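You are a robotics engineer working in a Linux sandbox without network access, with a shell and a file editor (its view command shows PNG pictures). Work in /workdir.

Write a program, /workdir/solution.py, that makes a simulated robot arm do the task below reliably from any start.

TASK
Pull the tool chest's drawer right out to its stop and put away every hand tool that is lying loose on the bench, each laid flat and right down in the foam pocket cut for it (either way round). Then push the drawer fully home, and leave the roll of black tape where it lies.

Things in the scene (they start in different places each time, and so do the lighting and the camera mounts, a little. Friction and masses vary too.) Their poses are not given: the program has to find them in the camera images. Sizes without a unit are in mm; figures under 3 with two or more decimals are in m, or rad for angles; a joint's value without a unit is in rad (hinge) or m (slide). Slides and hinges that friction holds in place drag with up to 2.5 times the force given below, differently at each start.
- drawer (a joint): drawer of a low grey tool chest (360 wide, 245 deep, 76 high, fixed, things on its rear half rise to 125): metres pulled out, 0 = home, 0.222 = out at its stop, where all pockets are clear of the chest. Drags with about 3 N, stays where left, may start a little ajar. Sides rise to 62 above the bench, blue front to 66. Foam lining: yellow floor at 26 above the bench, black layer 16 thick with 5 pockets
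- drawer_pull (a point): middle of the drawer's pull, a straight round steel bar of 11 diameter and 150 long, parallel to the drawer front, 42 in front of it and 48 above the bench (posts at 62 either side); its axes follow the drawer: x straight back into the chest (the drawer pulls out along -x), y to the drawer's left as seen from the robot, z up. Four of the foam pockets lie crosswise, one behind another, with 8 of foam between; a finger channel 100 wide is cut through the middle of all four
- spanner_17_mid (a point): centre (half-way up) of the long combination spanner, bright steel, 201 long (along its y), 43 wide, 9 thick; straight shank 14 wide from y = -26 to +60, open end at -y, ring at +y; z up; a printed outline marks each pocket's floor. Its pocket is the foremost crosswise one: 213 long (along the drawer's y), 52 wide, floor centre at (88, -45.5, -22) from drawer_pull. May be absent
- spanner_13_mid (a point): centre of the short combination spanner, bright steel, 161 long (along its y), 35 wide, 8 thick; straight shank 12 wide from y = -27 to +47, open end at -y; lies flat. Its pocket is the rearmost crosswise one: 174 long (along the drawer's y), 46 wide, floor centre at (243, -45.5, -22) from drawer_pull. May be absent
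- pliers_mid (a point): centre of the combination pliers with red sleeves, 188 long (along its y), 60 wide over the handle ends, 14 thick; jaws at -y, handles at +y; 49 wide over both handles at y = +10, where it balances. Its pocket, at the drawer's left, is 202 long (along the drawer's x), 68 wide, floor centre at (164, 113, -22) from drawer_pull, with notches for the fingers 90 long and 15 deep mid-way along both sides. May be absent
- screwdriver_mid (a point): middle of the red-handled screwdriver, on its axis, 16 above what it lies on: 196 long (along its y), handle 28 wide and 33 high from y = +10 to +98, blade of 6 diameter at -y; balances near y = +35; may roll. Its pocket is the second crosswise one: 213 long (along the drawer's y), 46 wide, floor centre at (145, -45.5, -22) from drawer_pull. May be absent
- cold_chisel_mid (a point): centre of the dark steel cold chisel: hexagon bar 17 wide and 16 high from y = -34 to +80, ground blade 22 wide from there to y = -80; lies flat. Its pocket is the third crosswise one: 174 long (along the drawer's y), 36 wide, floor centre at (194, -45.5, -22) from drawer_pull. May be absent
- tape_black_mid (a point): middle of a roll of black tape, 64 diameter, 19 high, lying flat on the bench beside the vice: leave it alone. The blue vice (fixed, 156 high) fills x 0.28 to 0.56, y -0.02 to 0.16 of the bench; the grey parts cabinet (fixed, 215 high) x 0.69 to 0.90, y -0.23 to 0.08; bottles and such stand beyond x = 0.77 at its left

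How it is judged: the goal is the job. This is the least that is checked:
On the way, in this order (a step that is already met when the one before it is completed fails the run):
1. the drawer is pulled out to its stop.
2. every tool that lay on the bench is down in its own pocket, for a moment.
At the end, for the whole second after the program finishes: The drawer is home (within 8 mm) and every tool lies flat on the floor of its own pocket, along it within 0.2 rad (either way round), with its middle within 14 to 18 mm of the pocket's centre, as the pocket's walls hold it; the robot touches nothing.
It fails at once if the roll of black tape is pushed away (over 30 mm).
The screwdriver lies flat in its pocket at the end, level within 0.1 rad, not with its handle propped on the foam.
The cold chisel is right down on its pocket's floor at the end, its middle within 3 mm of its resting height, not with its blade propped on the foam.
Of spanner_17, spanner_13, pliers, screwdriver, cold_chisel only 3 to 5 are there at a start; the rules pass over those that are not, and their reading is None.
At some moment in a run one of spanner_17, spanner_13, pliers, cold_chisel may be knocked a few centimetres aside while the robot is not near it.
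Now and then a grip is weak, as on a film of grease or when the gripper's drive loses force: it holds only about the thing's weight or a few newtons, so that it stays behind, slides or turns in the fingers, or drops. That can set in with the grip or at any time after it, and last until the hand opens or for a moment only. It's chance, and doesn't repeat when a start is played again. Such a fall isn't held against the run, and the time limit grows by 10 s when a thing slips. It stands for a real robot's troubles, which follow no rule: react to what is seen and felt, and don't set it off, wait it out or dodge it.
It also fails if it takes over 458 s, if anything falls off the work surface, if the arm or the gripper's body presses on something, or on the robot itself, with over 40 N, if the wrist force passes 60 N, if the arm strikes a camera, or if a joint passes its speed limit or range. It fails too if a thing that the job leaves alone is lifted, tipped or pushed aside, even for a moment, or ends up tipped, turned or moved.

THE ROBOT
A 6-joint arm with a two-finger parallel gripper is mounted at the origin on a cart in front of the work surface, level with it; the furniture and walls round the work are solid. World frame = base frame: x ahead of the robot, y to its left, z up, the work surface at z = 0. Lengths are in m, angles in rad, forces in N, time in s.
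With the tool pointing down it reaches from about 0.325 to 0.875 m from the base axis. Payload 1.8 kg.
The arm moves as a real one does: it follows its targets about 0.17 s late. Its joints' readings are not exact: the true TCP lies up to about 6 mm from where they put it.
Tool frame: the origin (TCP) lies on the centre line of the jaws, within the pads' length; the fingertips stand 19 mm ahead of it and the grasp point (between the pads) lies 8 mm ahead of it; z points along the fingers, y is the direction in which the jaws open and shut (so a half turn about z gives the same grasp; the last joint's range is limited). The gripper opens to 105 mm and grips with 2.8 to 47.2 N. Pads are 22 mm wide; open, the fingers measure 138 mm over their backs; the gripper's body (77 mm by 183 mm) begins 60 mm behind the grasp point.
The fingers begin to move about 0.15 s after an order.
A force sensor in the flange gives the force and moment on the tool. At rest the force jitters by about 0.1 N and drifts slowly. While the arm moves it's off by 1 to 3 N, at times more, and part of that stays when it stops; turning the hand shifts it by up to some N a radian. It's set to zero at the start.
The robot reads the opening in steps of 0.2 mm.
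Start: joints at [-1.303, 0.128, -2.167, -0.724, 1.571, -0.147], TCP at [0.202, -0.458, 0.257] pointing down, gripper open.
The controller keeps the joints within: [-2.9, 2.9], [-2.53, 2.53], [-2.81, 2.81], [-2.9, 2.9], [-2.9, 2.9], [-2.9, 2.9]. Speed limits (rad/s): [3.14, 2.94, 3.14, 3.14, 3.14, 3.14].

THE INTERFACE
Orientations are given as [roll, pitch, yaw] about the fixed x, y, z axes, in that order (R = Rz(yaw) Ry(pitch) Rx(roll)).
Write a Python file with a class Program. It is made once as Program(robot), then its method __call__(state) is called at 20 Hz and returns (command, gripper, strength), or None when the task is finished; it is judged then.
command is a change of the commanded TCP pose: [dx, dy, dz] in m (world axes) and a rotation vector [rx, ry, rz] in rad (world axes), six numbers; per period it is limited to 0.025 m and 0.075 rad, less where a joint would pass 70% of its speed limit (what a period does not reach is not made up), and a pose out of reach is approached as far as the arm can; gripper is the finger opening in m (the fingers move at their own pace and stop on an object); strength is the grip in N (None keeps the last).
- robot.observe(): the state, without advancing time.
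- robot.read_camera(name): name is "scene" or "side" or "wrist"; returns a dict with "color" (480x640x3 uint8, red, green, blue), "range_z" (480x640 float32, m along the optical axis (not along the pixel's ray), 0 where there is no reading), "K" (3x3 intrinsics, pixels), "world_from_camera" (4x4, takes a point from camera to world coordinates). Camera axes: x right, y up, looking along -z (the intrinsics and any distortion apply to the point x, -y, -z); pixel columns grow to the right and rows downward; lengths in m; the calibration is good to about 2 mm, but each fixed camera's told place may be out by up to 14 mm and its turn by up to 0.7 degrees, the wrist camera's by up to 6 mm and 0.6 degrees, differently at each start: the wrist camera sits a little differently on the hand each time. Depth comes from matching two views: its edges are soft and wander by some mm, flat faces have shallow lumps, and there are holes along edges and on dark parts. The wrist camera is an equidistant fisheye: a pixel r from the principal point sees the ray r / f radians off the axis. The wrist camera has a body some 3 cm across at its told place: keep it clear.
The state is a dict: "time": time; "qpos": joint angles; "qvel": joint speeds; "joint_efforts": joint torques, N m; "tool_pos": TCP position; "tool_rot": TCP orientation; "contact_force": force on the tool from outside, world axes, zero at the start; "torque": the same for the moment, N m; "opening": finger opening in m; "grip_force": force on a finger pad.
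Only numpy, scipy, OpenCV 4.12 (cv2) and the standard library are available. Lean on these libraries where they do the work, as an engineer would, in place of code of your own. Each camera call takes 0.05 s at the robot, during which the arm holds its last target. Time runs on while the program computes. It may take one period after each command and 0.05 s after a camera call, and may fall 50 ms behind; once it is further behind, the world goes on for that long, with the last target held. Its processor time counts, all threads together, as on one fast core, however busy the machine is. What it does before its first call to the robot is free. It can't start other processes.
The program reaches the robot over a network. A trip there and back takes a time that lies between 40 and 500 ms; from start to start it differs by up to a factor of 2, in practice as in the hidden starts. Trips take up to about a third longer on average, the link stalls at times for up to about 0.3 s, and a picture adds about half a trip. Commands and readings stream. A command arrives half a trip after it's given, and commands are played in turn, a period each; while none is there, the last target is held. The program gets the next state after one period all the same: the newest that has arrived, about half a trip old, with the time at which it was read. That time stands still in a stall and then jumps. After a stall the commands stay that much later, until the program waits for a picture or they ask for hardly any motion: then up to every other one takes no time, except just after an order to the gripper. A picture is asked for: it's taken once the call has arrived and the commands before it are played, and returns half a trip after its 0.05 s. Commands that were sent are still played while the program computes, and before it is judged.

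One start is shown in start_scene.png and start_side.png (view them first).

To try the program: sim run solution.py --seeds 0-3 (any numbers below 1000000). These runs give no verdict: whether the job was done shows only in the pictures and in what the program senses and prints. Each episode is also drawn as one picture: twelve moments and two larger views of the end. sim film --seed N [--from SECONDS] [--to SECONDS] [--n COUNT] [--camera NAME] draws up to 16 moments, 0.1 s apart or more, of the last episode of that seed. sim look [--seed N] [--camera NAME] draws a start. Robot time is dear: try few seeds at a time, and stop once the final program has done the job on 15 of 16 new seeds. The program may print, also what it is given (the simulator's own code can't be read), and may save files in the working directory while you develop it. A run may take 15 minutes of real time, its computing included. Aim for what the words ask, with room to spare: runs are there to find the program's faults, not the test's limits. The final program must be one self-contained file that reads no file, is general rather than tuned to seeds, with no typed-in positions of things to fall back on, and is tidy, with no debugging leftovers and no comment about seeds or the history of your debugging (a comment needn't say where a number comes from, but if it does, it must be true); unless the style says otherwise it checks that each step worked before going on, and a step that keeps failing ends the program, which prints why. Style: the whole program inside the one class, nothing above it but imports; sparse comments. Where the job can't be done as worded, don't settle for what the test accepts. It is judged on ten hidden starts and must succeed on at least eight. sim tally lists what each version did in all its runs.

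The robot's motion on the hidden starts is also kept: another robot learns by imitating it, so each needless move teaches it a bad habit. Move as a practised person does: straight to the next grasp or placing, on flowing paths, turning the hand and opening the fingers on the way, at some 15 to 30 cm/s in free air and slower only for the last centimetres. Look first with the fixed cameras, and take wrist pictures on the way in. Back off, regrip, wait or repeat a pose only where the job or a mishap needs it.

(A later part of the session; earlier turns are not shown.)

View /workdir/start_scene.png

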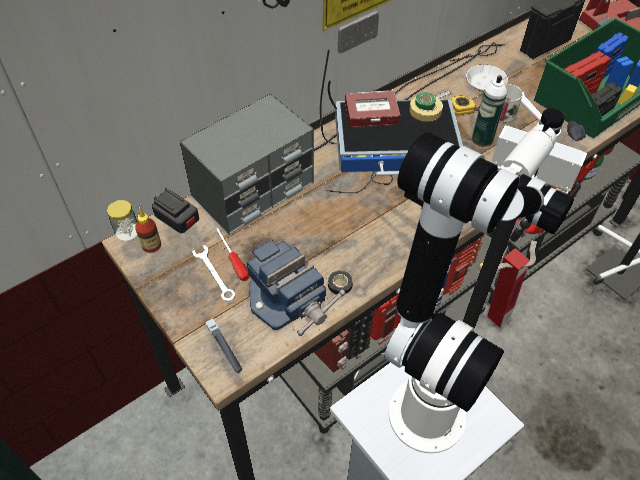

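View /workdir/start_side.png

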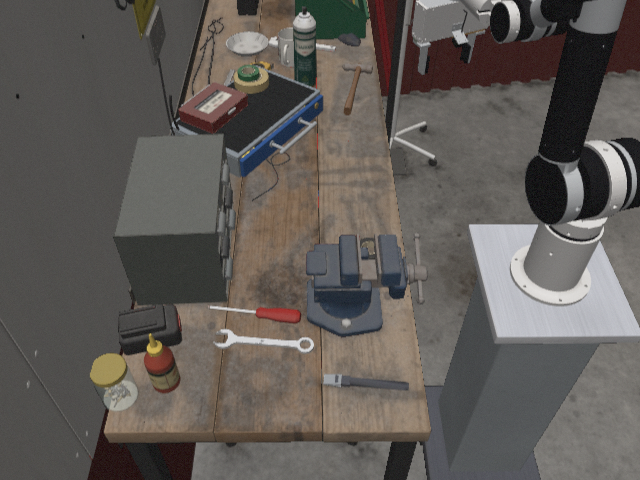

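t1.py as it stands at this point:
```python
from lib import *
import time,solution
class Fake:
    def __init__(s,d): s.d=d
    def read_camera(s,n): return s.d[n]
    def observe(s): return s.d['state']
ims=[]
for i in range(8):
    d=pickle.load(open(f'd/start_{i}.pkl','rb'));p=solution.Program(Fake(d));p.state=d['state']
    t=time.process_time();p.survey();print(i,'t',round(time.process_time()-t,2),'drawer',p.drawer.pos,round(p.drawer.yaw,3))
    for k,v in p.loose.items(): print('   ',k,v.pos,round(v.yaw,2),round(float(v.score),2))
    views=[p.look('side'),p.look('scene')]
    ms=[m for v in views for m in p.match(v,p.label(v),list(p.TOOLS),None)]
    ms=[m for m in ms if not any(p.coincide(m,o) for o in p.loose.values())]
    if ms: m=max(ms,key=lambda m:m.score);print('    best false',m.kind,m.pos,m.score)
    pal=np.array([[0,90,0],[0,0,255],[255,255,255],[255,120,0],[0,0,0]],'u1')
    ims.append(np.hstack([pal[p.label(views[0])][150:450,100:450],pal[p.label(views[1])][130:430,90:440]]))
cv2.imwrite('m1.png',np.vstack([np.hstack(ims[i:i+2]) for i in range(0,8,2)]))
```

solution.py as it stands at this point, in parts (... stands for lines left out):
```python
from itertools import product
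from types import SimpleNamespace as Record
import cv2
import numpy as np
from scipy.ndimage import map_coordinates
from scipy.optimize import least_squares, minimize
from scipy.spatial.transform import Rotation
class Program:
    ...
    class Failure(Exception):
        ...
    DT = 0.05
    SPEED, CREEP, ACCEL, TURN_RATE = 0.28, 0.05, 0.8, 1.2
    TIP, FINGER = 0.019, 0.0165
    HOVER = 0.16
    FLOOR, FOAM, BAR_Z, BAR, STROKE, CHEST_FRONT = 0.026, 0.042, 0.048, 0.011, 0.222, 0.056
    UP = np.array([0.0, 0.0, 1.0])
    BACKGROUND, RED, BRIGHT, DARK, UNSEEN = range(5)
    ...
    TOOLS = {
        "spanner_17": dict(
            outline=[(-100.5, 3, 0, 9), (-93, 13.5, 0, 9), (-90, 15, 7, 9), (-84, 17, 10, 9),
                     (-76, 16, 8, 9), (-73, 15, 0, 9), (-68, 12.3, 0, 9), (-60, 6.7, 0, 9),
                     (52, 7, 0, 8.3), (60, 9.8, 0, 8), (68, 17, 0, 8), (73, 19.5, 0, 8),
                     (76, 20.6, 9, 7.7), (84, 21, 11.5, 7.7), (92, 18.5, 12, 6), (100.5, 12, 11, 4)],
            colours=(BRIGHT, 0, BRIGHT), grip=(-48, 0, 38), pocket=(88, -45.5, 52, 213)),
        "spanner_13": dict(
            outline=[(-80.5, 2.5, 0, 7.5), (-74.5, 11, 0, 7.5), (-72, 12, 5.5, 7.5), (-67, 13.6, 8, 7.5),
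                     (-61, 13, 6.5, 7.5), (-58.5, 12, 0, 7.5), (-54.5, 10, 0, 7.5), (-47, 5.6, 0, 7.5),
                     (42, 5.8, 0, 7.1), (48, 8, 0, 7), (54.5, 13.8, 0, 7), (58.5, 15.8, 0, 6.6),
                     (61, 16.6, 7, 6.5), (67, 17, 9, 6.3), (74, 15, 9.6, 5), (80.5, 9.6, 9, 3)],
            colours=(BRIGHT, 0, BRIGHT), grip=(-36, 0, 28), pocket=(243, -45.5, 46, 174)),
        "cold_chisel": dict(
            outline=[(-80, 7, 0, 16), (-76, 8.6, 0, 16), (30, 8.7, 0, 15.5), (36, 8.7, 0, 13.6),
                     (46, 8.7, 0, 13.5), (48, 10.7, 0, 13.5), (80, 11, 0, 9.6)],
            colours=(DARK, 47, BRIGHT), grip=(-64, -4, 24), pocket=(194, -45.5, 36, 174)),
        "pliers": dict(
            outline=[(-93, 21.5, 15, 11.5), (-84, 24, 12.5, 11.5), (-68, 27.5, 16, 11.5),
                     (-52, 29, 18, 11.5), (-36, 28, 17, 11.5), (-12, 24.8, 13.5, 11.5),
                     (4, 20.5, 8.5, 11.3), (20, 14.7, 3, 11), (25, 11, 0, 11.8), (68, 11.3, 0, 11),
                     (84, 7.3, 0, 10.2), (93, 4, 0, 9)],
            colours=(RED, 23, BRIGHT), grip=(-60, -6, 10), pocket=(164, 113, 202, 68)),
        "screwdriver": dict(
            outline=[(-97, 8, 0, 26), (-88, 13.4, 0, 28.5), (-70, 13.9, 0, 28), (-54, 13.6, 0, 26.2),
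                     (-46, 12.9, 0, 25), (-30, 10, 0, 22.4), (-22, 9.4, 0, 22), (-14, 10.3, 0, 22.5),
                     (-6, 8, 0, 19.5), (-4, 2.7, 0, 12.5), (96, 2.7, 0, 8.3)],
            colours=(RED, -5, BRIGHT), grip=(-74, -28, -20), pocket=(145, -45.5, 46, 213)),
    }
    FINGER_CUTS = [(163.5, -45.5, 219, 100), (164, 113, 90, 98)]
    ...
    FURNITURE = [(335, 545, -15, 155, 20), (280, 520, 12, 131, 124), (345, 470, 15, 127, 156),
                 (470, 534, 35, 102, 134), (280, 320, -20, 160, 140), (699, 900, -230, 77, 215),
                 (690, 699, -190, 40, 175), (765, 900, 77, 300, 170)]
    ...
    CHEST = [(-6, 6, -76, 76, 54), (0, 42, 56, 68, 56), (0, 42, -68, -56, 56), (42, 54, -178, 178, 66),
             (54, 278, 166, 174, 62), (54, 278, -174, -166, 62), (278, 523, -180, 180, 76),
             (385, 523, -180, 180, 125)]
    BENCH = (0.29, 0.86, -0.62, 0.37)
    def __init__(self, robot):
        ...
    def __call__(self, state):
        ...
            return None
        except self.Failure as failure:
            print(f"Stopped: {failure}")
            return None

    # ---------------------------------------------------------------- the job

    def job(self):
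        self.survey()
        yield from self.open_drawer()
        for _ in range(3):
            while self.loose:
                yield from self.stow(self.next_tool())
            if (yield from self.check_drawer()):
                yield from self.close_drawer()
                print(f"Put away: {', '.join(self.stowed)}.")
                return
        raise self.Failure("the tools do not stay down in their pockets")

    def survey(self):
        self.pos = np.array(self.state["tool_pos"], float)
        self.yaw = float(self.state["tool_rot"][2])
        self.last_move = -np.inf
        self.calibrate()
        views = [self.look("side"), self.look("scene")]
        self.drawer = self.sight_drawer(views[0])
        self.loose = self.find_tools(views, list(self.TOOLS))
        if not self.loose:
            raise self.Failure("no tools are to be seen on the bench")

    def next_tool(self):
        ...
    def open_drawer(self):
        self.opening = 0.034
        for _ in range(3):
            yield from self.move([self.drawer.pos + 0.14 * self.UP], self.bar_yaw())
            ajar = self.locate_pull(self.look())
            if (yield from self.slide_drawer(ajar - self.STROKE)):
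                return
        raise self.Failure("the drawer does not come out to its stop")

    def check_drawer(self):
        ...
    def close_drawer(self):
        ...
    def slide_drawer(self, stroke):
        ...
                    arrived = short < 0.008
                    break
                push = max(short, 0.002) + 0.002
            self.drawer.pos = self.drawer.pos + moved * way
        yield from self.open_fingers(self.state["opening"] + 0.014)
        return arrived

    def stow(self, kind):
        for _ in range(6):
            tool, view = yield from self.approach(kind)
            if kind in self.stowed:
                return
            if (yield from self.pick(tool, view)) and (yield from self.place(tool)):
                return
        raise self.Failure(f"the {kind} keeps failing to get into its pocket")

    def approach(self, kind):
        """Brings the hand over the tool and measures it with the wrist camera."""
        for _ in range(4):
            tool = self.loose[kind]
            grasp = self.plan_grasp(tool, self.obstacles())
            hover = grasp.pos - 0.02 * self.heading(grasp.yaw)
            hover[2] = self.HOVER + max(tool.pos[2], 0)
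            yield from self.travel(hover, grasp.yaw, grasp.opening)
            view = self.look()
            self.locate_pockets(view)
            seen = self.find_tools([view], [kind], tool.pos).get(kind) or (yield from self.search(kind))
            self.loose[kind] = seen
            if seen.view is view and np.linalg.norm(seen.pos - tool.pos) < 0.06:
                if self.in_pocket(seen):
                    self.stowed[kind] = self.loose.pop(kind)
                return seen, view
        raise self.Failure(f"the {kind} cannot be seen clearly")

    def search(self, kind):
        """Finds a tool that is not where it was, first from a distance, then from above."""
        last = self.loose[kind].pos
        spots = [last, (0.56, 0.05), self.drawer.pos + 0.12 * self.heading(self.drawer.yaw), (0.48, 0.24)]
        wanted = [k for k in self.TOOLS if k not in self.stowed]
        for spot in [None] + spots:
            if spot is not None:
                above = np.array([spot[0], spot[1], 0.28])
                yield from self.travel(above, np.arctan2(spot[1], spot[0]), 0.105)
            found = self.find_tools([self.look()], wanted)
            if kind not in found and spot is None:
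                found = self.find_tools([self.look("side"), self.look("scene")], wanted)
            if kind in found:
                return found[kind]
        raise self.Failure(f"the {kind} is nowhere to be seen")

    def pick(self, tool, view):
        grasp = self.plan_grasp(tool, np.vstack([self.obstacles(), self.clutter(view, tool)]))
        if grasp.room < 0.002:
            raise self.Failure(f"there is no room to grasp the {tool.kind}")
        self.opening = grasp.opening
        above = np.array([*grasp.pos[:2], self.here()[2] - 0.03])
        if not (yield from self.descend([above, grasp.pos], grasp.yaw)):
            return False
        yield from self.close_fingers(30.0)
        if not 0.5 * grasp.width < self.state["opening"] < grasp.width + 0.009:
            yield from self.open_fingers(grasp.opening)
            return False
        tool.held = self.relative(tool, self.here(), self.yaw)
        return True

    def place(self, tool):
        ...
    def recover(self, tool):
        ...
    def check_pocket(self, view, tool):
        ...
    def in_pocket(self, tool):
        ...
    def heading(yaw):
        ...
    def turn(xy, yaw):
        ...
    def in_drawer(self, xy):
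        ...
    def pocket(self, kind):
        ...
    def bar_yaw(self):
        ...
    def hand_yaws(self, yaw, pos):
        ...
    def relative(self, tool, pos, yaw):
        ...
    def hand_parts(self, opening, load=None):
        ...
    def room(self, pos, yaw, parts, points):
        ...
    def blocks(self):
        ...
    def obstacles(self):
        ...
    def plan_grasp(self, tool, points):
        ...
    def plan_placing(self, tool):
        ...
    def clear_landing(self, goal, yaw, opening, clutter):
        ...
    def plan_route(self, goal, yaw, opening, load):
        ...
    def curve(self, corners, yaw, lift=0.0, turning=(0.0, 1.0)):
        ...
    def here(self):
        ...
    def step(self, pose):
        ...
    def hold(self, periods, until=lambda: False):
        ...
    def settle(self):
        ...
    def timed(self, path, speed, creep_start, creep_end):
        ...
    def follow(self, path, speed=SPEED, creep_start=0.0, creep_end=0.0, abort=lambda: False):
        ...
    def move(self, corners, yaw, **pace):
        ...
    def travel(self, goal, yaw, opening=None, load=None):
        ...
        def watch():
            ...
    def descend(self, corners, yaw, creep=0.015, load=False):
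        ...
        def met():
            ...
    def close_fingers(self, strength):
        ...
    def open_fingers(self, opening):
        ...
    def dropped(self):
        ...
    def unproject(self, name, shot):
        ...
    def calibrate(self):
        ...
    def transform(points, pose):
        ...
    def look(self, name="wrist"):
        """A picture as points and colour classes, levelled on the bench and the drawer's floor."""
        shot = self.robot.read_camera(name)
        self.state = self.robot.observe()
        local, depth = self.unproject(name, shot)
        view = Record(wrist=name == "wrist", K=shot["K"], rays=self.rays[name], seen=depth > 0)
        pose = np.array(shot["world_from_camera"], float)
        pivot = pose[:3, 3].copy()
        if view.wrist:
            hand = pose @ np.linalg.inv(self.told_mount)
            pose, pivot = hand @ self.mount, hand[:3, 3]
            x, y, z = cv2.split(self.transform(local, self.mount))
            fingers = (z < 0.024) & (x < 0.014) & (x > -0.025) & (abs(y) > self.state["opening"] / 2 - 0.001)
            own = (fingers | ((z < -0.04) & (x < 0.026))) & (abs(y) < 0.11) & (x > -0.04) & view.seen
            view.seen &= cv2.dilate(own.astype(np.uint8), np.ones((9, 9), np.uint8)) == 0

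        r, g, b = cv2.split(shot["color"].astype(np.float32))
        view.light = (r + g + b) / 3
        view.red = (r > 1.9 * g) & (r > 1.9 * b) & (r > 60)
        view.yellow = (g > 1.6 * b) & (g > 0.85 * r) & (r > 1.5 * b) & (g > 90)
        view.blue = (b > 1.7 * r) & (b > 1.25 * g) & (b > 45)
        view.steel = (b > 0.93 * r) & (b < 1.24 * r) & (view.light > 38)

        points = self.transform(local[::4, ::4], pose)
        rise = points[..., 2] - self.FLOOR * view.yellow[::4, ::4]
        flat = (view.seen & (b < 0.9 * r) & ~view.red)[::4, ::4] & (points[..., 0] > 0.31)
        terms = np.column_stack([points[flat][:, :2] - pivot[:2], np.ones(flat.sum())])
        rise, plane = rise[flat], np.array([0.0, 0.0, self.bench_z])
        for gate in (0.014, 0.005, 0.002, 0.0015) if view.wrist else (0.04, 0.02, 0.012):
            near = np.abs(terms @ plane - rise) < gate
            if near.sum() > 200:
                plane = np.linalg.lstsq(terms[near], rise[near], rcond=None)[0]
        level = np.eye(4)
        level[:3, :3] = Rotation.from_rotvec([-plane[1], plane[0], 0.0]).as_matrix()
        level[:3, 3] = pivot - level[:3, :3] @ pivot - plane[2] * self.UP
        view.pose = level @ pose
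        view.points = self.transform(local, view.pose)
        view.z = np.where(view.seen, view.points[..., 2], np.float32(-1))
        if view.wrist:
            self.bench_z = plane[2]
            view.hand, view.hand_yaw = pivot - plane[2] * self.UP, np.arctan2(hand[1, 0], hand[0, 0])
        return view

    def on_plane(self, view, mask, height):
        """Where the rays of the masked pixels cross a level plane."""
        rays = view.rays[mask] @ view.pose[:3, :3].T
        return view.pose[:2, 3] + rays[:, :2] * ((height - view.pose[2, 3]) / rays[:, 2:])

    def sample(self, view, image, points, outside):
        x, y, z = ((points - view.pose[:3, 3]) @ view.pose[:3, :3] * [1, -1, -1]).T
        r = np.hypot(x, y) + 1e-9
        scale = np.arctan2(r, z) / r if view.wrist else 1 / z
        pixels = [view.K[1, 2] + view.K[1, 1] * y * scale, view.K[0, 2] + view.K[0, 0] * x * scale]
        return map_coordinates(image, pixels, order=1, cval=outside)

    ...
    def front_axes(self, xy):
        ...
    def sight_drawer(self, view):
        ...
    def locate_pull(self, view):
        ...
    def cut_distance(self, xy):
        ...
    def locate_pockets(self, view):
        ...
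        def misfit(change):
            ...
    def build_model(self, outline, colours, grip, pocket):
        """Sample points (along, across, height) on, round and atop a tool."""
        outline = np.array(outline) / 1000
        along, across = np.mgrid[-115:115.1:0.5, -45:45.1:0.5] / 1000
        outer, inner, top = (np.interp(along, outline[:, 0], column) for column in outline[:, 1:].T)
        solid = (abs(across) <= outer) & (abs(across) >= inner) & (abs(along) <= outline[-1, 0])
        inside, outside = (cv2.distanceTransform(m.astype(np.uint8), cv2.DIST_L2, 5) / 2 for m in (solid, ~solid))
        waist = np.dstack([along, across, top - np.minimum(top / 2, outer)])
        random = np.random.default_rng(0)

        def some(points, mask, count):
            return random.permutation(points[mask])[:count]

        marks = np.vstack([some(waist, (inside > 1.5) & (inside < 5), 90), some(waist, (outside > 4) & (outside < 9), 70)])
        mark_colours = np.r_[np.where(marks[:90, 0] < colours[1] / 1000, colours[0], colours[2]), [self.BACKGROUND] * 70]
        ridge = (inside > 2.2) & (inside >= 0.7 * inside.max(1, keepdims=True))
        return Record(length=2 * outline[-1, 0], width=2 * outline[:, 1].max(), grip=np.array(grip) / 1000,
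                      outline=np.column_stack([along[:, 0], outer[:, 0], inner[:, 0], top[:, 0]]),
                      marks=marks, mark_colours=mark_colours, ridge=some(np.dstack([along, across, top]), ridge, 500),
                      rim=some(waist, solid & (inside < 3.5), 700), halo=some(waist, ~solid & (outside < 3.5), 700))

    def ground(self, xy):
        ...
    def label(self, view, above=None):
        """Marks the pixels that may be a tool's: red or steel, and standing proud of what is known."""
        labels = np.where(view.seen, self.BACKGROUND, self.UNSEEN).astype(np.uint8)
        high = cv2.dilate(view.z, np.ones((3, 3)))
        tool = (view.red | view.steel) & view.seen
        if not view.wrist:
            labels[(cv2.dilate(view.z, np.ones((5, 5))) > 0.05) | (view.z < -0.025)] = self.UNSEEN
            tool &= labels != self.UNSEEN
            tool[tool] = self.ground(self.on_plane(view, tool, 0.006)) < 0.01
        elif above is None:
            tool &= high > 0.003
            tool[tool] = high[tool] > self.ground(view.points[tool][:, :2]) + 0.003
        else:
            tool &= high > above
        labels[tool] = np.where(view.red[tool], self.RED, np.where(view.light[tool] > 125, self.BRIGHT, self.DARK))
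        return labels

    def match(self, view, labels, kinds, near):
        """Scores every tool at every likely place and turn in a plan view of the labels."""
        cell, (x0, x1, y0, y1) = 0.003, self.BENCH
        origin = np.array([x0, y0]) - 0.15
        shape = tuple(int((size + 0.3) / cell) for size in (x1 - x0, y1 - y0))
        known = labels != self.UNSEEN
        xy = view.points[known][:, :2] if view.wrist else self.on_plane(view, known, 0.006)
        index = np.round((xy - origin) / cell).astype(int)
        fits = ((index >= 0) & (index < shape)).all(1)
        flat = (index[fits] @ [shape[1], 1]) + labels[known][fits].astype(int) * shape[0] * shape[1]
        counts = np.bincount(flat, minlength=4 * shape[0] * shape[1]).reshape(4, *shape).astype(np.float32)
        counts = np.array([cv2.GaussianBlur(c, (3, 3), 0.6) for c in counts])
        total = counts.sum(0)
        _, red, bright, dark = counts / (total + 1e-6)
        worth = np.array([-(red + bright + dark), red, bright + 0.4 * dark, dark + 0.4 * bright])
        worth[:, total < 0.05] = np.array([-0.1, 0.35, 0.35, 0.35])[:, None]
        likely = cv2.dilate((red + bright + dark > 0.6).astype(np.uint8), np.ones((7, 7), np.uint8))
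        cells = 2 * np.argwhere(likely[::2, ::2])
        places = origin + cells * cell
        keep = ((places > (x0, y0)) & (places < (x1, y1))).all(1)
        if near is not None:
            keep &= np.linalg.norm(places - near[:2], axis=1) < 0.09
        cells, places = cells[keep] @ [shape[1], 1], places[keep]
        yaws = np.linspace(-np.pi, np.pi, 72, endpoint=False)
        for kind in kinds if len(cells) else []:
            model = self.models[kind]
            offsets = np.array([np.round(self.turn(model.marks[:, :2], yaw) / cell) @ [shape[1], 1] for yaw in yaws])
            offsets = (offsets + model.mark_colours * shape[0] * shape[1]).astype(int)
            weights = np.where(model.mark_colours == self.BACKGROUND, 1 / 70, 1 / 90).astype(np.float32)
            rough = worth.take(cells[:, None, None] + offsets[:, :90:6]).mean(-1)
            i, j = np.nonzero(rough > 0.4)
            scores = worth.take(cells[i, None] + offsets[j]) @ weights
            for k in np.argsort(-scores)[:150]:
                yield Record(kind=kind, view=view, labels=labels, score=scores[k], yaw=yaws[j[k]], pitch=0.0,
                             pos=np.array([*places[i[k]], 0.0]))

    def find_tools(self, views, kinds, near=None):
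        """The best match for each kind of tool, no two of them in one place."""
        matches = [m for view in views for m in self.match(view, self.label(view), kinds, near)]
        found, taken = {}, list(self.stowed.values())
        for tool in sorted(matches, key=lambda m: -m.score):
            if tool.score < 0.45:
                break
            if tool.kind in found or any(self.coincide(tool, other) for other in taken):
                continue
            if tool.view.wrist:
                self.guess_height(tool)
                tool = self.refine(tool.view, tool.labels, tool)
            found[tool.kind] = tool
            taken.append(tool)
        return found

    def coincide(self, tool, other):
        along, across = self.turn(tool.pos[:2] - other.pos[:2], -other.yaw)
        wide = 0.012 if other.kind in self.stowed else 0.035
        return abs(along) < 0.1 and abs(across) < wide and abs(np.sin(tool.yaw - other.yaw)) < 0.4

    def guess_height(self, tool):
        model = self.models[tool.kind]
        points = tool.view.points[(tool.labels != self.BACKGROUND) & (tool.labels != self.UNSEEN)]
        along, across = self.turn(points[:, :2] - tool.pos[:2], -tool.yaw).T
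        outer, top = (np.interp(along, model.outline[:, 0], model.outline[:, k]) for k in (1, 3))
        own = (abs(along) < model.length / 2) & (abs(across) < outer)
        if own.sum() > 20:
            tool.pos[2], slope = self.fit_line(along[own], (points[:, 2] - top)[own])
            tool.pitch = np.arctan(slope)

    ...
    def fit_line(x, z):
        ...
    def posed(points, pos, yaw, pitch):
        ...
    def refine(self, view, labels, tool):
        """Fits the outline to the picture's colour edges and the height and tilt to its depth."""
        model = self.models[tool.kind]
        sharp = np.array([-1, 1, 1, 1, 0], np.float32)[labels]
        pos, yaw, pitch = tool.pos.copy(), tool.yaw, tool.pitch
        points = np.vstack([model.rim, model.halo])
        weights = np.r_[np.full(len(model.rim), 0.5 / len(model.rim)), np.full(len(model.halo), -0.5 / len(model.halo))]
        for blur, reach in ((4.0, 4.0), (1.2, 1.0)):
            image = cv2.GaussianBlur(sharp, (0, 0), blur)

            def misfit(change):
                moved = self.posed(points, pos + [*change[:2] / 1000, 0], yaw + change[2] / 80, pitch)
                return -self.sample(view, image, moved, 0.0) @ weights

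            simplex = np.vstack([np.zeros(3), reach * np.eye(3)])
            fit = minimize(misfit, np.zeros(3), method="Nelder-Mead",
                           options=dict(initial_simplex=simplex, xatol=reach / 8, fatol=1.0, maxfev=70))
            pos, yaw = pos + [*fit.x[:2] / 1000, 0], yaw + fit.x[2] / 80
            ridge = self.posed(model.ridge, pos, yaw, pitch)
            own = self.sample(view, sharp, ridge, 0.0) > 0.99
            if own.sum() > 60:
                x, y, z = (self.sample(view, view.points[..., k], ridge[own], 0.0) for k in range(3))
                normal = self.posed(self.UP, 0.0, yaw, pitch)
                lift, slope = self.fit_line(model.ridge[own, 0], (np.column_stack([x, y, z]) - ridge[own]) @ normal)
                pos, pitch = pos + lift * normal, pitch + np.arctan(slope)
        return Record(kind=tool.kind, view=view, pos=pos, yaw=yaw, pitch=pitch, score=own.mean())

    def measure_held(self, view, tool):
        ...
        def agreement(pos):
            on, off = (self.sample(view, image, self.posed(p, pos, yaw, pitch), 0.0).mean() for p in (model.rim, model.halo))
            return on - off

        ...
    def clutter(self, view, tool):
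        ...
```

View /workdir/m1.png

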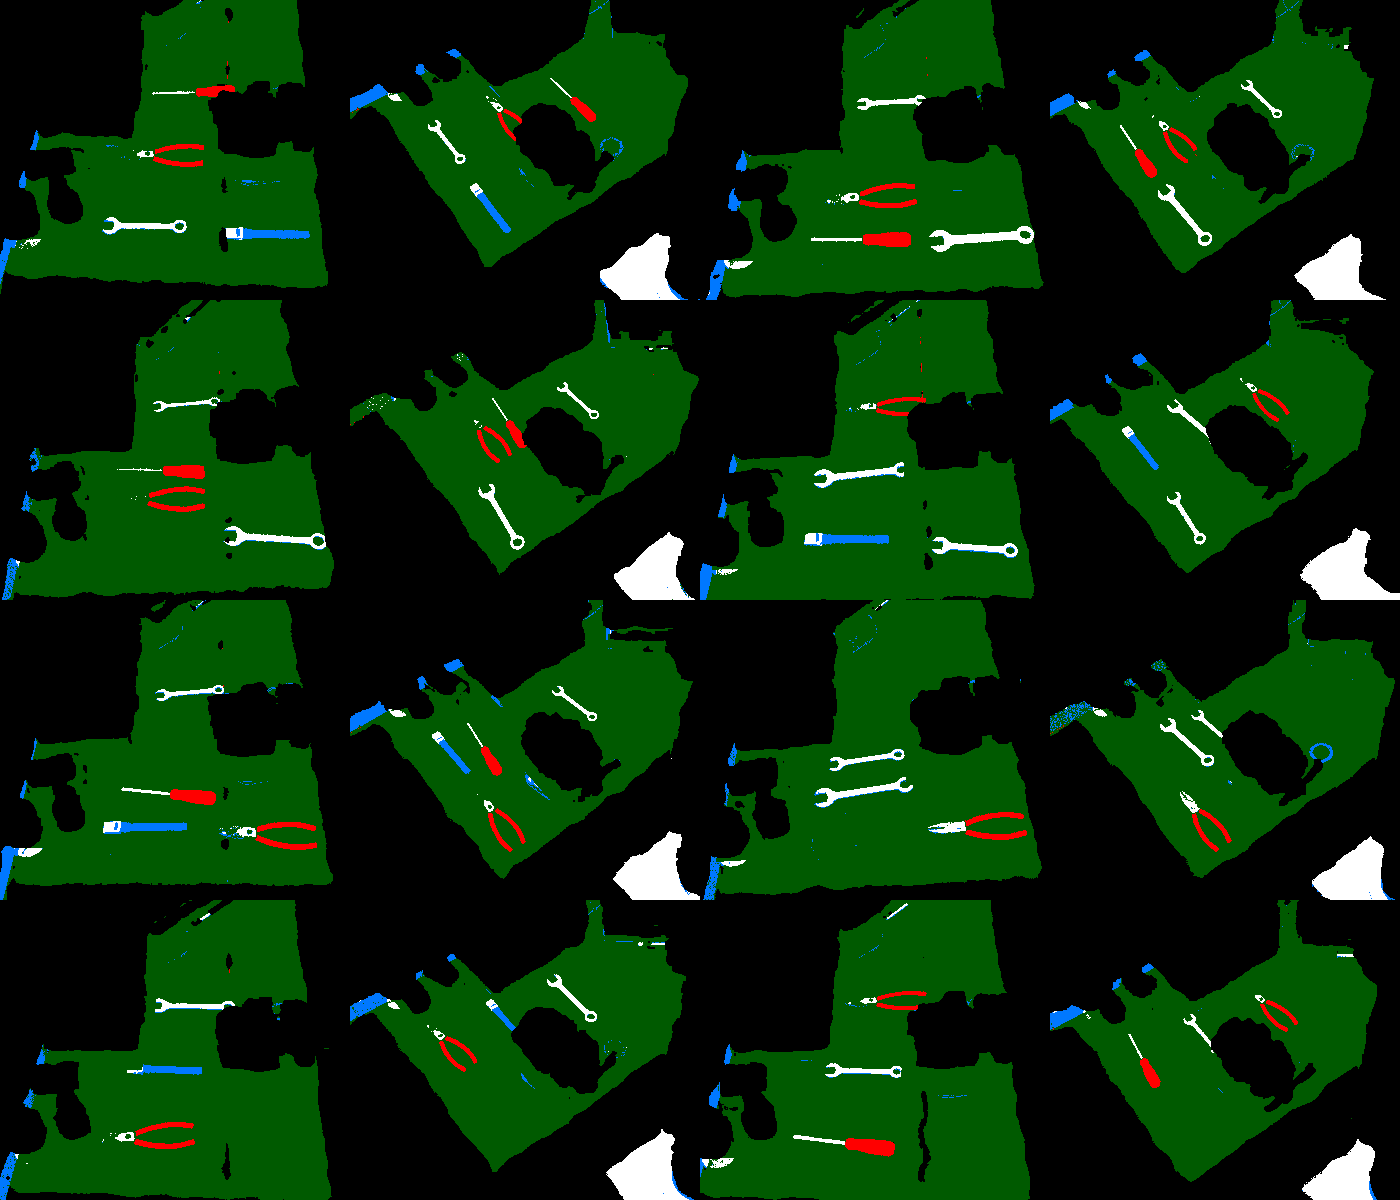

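```bash
cd /workdir; cat > ed.py <<'E'
import re
def sub(a,b,n=1):
    s=open('solution.py').read()
    assert s.count(a)>=1,('missing',a[:70])
    assert n==0 or s.count(a)==n,('multi',a[:70])
    open('solution.py','w').write(s.replace(a,b))
def meth(name,new):
    s=open('solution.py').read()
    m=re.search(r'^    def %s\(.*?(?=\n\n    (?:def |@|# ---)|\Z)'%name,s,re.S|re.M);assert m,name
    t=s[:m.start()]+new.strip('\n')+s[m.end():]
    open('solution.py','w').write(t if t.endswith('\n') else t+'\n')
E
cat > e.py <<'E'
from ed import *
sub('''            for k in np.argsort(-scores)[:150]:
                yield Record(kind=kind, view=view, labels=labels, score=scores[k], yaw=yaws[j[k]], pitch=0.0,
                             pos=np.array([*places[i[k]], 0.0]))''','''            for _ in range(3):
                if scores.max(initial=0) < 0.36:
                    break
                k = scores.argmax()
                yield Record(kind=kind, yaw=yaws[j[k]], pitch=0.0, pos=np.array([*places[i[k]], 0.0]))
                alike = (np.linalg.norm(places[i] - places[i[k]], axis=1) < 0.05) & (np.cos(yaws[j] - yaws[j[k]]) > 0)
                scores[alike] = 0''')
meth('find_tools','''
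    def find_tools(self, views, kinds, near=None):
        """The best match for each kind of tool, no two of them in one place."""
        matches = []
        for view in views:
            labels = self.label(view)
            for tool in self.match(view, labels, kinds, near):
                if view.wrist:
                    self.guess_height(view, labels, tool)
                matches.append(self.refine(view, labels, tool))
        found = {}
        for tool in sorted(matches, key=lambda m: -m.score):
            taken = [*found.values(), *self.stowed.values()]
            if tool.score > 0.4 and tool.kind not in found and not any(self.coincide(tool, t) for t in taken):
                found[tool.kind] = tool
        return found
''')
sub('''        wide = 0.012 if other.kind in self.stowed else 0.035
        return abs(along) < 0.1 and''','''        wide = 0.015 if tool.view.wrist and other.view.wrist and other.kind != "pliers" else 0.035
        return abs(along) < 0.13 and''')
sub('''    def guess_height(self, tool):
        model = self.models[tool.kind]
        points = tool.view.points[(tool.labels != self.BACKGROUND) & (tool.labels != self.UNSEEN)]''','''    def guess_height(self, view, labels, tool):
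        model = self.models[tool.kind]
        points = view.points[(labels != self.BACKGROUND) & (labels != self.UNSEEN)]''')
sub('''        for blur, reach in ((4.0, 4.0), (1.2, 1.0)):''','''        for blur, reach in ((4.0, 4.0), (1.2, 1.0)) if view.wrist else ((0.8, 3.0),):''')
sub('if own.sum() > 60:','if view.wrist and own.sum() > 60:')
sub('''        return Record(kind=tool.kind, view=view, pos=pos, yaw=yaw, pitch=pitch, score=own.mean())''',
'''        rim, halo = (self.sample(view, labels, self.posed(p, pos, yaw, pitch), self.UNSEEN, 0) for p in (model.rim, model.halo))
        steel = (rim == self.BRIGHT) | (rim == self.DARK)
        credit = np.select([rim == model.rim_colours, steel & (model.rim_colours != self.RED), rim == self.UNSEEN], [1, 0.6, 0.3])
        score = credit.mean() - np.mean((halo != self.BACKGROUND) & (halo != self.UNSEEN))
        return Record(kind=tool.kind, view=view, pos=pos, yaw=yaw, pitch=pitch, score=score)''')
sub('def sample(self, view, image, points, outside):','def sample(self, view, image, points, outside=0.0, order=1):')
sub('order=1, cval=outside','order=order, cval=outside')
sub('moved, 0.0) @','moved) @');sub('ridge, 0.0) > 0.99','ridge) > 0.99');sub('ridge[own], 0.0)','ridge[own])');sub('yaw, pitch), 0.0).mean()','yaw, pitch)).mean()')
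sub('''        mark_colours = np.r_[np.where(marks[:90, 0] < colours[1] / 1000, colours[0], colours[2]), [self.BACKGROUND] * 70]
''','''        mark_colours = np.r_[colour(marks[:90]), [self.BACKGROUND] * 70]
        rim = some(waist, solid & (inside < 3.5), 600)
''')
sub('''        marks = np.vstack(''','''        def colour(points):
            return np.where(points[:, 0] < colours[1] / 1000, colours[0], colours[2])

        marks = np.vstack(''')
sub('rim=some(waist, solid & (inside < 3.5), 700), halo=some(waist, ~solid & (outside < 3.5), 700))','rim=rim, rim_colours=colour(rim), halo=some(waist, ~solid & (outside < 3.5), 600))')
sub('self.ground(self.on_plane(view, tool, 0.006)) < 0.01','self.ground(self.on_plane(view, tool, 0.006)) < 0.025')
sub('view.steel = (b > 0.93 * r) &','view.steel = (b > np.where(view.light > 125, 0.88, 0.93) * r) &')
meth('job','''
    def job(self):
        self.survey()
        yield from self.open_drawer()
        tries = dict.fromkeys(self.TOOLS, 0)
        while self.loose or not (yield from self.check_drawer()):
            kind = self.next_tool()
            tries[kind] += 1
            if tries[kind] > 7:
                raise self.Failure(f"the {kind} keeps failing to get into its pocket")
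            yield from self.stow(kind)
        yield from self.close_drawer()
        print(f"Put away: {', '.join(self.stowed)}.")
''')
meth('stow','''
    def stow(self, kind):
        """One try at a tool. Whatever goes wrong, the tool stays on the list of loose ones."""
        tool = yield from self.approach(kind)
        if tool and self.in_pocket(tool):
            self.stowed[tool.kind] = self.loose.pop(tool.kind)
        elif tool and (yield from self.pick(tool)):
            yield from self.place(tool)
''')
meth('approach','''
    def approach(self, kind):
        """Brings the hand over the tool and returns it as the wrist camera sees it, if it is there."""
        expected = self.loose[kind]
        grasp = self.plan_grasp(expected, self.obstacles())
        hover = grasp.pos - 0.02 * self.heading(grasp.yaw)
        hover[2] = self.HOVER + max(expected.pos[2], 0)
        yield from self.travel(hover, grasp.yaw, grasp.opening)
        view = self.look()
        self.locate_pockets(view)
        # From afar the two spanners can be taken for each other.
        alike = [k for k in self.TOOLS if k[:7] == kind[:7] and k not in self.stowed]
        found = self.find_tools([view], alike, expected.pos)
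        if not found:
            yield from self.search(kind)
            return None
        tool = found.get(kind) or found.popitem()[1]
        if tool.kind != kind and not self.coincide(tool, expected):
            yield from self.search(kind)
            return None
        del self.loose[kind]
        if tool.kind in self.loose:
            self.loose[kind] = self.loose[tool.kind]
            self.loose[kind].kind = kind
        self.loose[tool.kind] = tool
        return tool if np.linalg.norm(tool.pos - expected.pos) < 0.07 else None
''')
sub('''            if kind in found:
                return found[kind]
''','''            if kind in found:
                self.loose[kind] = found[kind]
                return
''')
sub('''    def pick(self, tool, view):
        grasp = self.plan_grasp(tool, np.vstack([self.obstacles(), self.clutter(view, tool)]))''','''    def pick(self, tool):
        grasp = self.plan_grasp(tool, np.vstack([self.obstacles(), self.clutter(tool.view, tool)]))''')
E
python3 e.py; sed -i "s/ms=\[m for v in views for m in p.match(v,p.label(v),list(p.TOOLS),None)\]/ms=[p.refine(v,p.label(v),m) for v in views for m in p.match(v,p.label(v),list(p.TOOLS),None)];print('    ',[(m.kind[-4:],round(m.pos[1],2).item(),round(m.score,2).item()) for m in ms if m.score>.3 and m.score<p.loose.get(m.kind,m).score-.1 or m.kind not in p.loose])/" t1.py;  OMP_NUM_THREADS=1 OPENBLAS_NUM_THREADS=1 python3 t1.py
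```

```text
0 t 0.65 drawer [ 0.5398 -0.4102  0.    ] -0.657
    cold_chisel [0.4303 0.2825 0.    ] 0.02 0.77
    pliers [0.6343 0.1018 0.    ] 0.0 0.65
    spanner_13 [0.6567 0.27   0.    ] 0.02 0.62
    screwdriver [ 0.591  -0.0745  0.    ] 0.05 0.58
     [('r_17', 0.27, 0.44), ('r_17', 0.27, 0.37), ('r_13', 0.27, 0.45), ('r_13', 0.27, 0.44), ('isel', 0.28, 0.64), ('isel', 0.28, 0.49), ('isel', 0.15, 0.36), ('iers', 0.1, 0.34), ('iver', -0.09, 0.35), ('r_17', 0.27, 0.36), ('r_17', 0.27, 0.41), ('r_13', 0.27, 0.48), ('isel', 0.28, 0.52), ('iers', 0.11, 0.4)]
    best false cold_chisel [0.4579 0.1473 0.    ] 0.3611666666666668
1 t 0.41 drawer [ 0.5443 -0.4129  0.    ] -0.7
    spanner_17 [0.4099 0.2768 0.    ] 0.04 0.65
    screwdriver [0.6402 0.2756 0.    ] -0.06 0.65
    pliers [0.6277 0.1778 0.    ] 0.03 0.64
    spanner_13 [ 0.5824 -0.0822  0.    ] 0.04 0.63
     [('r_17', 0.27, 0.39), ('r_17', 0.27, 0.36), ('r_17', -0.09, 0.35), ('r_13', -0.09, 0.36), ('r_13', -0.09, 0.33), ('isel', -0.09, 0.23), ('isel', 0.15, 0.28), ('iers', 0.17, 0.38), ('iver', 0.27, 0.48), ('r_17', 0.28, 0.43), ('r_17', -0.08, 0.4), ('r_13', 0.28, 0.32), ('r_13', -0.08, 0.46), ('isel', 0.15, 0.25), ('isel', 0.15, 0.3), ('iers', 0.17, 0.38)]
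    best false cold_chisel [0.4346 0.1465 0.    ] 0.29766666666666675
2 t 0.43 drawer [ 0.545  -0.4204  0.    ] -0.611
    spanner_17 [0.4232 0.2711 0.    ] -0.11 0.73
    spanner_13 [ 0.5939 -0.0891  0.    ] 0.07 0.7
    screwdriver [0.6507 0.1049 0.    ] -0.13 0.61
    pliers [0.6454 0.161  0.    ] -0.05 0.56
    cold_chisel [ 0.7741 -0.3434  0.    ] -0.6 0.42
     [('r_17', 0.26, 0.52), ('r_17', 0.26, 0.35), ('r_17', -0.1, 0.36), ('r_13', -0.1, 0.6), ('iers', 0.16, 0.36), ('iver', 0.09, 0.47), ('r_17', 0.27, 0.46), ('r_17', -0.09, 0.36), ('r_13', 0.27, 0.37), ('r_13', 0.27, 0.41), ('iers', 0.17, 0.39)]
    best false cold_chisel [0.4401 0.1466 0.    ] 0.2603333333333333
3 t 0.4 drawer [ 0.5386 -0.4121  0.    ] -0.704
    spanner_13 [0.4197 0.2657 0.    ] -0.12 0.7
    cold_chisel [0.6655 0.2403 0.    ] -0.04 0.66
    pliers [ 0.5913 -0.1008  0.    ] -0.02 0.64
    spanner_17 [0.6388 0.0875 0.    ] 0.1 0.49
     [('r_17', 0.09, 0.38), ('r_17', 0.27, 0.34), ('r_13', 0.27, 0.46), ('isel', 0.25, 0.5), ('isel', 0.25, 0.5), ('iers', -0.1, 0.52), ('iers', -0.1, 0.41), ('iver', -0.11, 0.28), ('iver', -0.1, 0.27), ('r_17', 0.27, 0.38), ('r_13', 0.09, 0.38), ('r_13', 0.09, 0.33), ('isel', 0.24, 0.4), ('isel', 0.09, 0.31), ('iers', -0.1, 0.42), ('iver', -0.09, 0.25), ('iver', -0.12, 0.15)]
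4 t 0.52 drawer [ 0.5217 -0.3982  0.    ] -0.686
    pliers [0.4336 0.2896 0.    ] -0.07 0.73
    cold_chisel [0.6566 0.2646 0.    ] -0.01 0.68
    screwdriver [0.6279 0.2036 0.    ] -0.14 0.67
    spanner_13 [ 0.5906 -0.0761  0.    ] 0.13 0.64
     [('r_17', -0.09, 0.31), ('r_17', -0.09, 0.35), ('r_17', -0.09, 0.21), ('r_13', -0.09, 0.44), ('r_13', -0.09, 0.3), ('isel', 0.26, 0.58), ('iers', 0.28, 0.62), ('iers', 0.29, 0.46), ('iver', 0.19, 0.5), ('iver', 0.27, 0.3), ('r_17', -0.08, 0.34), ('r_17', -0.08, 0.44), ('r_17', 0.28, 0.13), ('r_13', -0.08, 0.44), ('isel', 0.28, 0.47), ('iers', 0.3, 0.48), ('iver', 0.3, 0.32)]
    best false cold_chisel [0.4126 0.1464 0.    ] 0.29966666666666664
5 t 0.44 drawer [ 0.5528 -0.4165  0.    ] -0.66
    pliers [0.4316 0.2756 0.    ] -0.0 0.69
    spanner_17 [0.6447 0.1809 0.    ] 0.12 0.59
    spanner_13 [0.6295 0.0883 0.    ] 0.12 0.59
     [('r_17', 0.17, 0.35), ('r_17', 0.09, 0.35), ('iers', 0.26, 0.51), ('iver', 0.28, 0.27), ('iver', 0.24, 0.3), ('r_17', 0.18, 0.44), ('r_17', 0.1, 0.42), ('r_13', 0.18, 0.3), ('r_13', 0.18, 0.38), ('iers', 0.27, 0.46), ('iver', 0.29, 0.25), ('iver', 0.26, 0.24), ('iver', 0.1, 0.28)]
6 t 0.43 drawer [ 0.5589 -0.4267  0.    ] -0.671
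    pliers [0.6604 0.2613 0.    ] 0.1 0.66
    spanner_17 [ 0.5845 -0.0882  0.    ] 0.01 0.63
    cold_chisel [0.6454 0.0798 0.    ] -0.0 0.59
     [('r_17', -0.11, 0.37), ('r_17', -0.11, 0.3), ('r_13', -0.11, 0.22), ('r_13', -0.11, 0.23), ('r_13', -0.12, 0.15), ('isel', 0.08, 0.49), ('iers', 0.23, 0.42), ('iver', 0.23, 0.25), ('r_17', -0.09, 0.43), ('r_13', -0.09, 0.33), ('r_13', -0.09, 0.33), ('r_13', -0.09, 0.3), ('isel', 0.1, 0.46), ('isel', 0.1, 0.43), ('iers', 0.25, 0.38), ('iver', 0.27, 0.16)]
7 t 0.37 drawer [ 0.5571 -0.3905  0.    ] -0.647
    screwdriver [0.6505 0.2655 0.    ] -0.15 0.69
    pliers [ 0.5817 -0.096   0.    ] 0.05 0.61
    spanner_13 [0.6174 0.0988 0.    ] -0.02 0.58
     [('r_17', 0.11, 0.32), ('r_17', 0.11, 0.38), ('r_13', 0.11, 0.38), ('isel', 0.15, 0.33), ('isel', 0.15, 0.37), ('isel', 0.11, 0.22), ('iers', -0.1, 0.41), ('iver', 0.27, 0.44), ('r_17', 0.1, 0.39), ('r_17', 0.1, 0.41), ('r_13', -0.42, 0.34), ('isel', 0.15, 0.27), ('iers', -0.1, 0.36)]
    best false cold_chisel [0.442 0.147 0.   ] 0.3696666666666666
```

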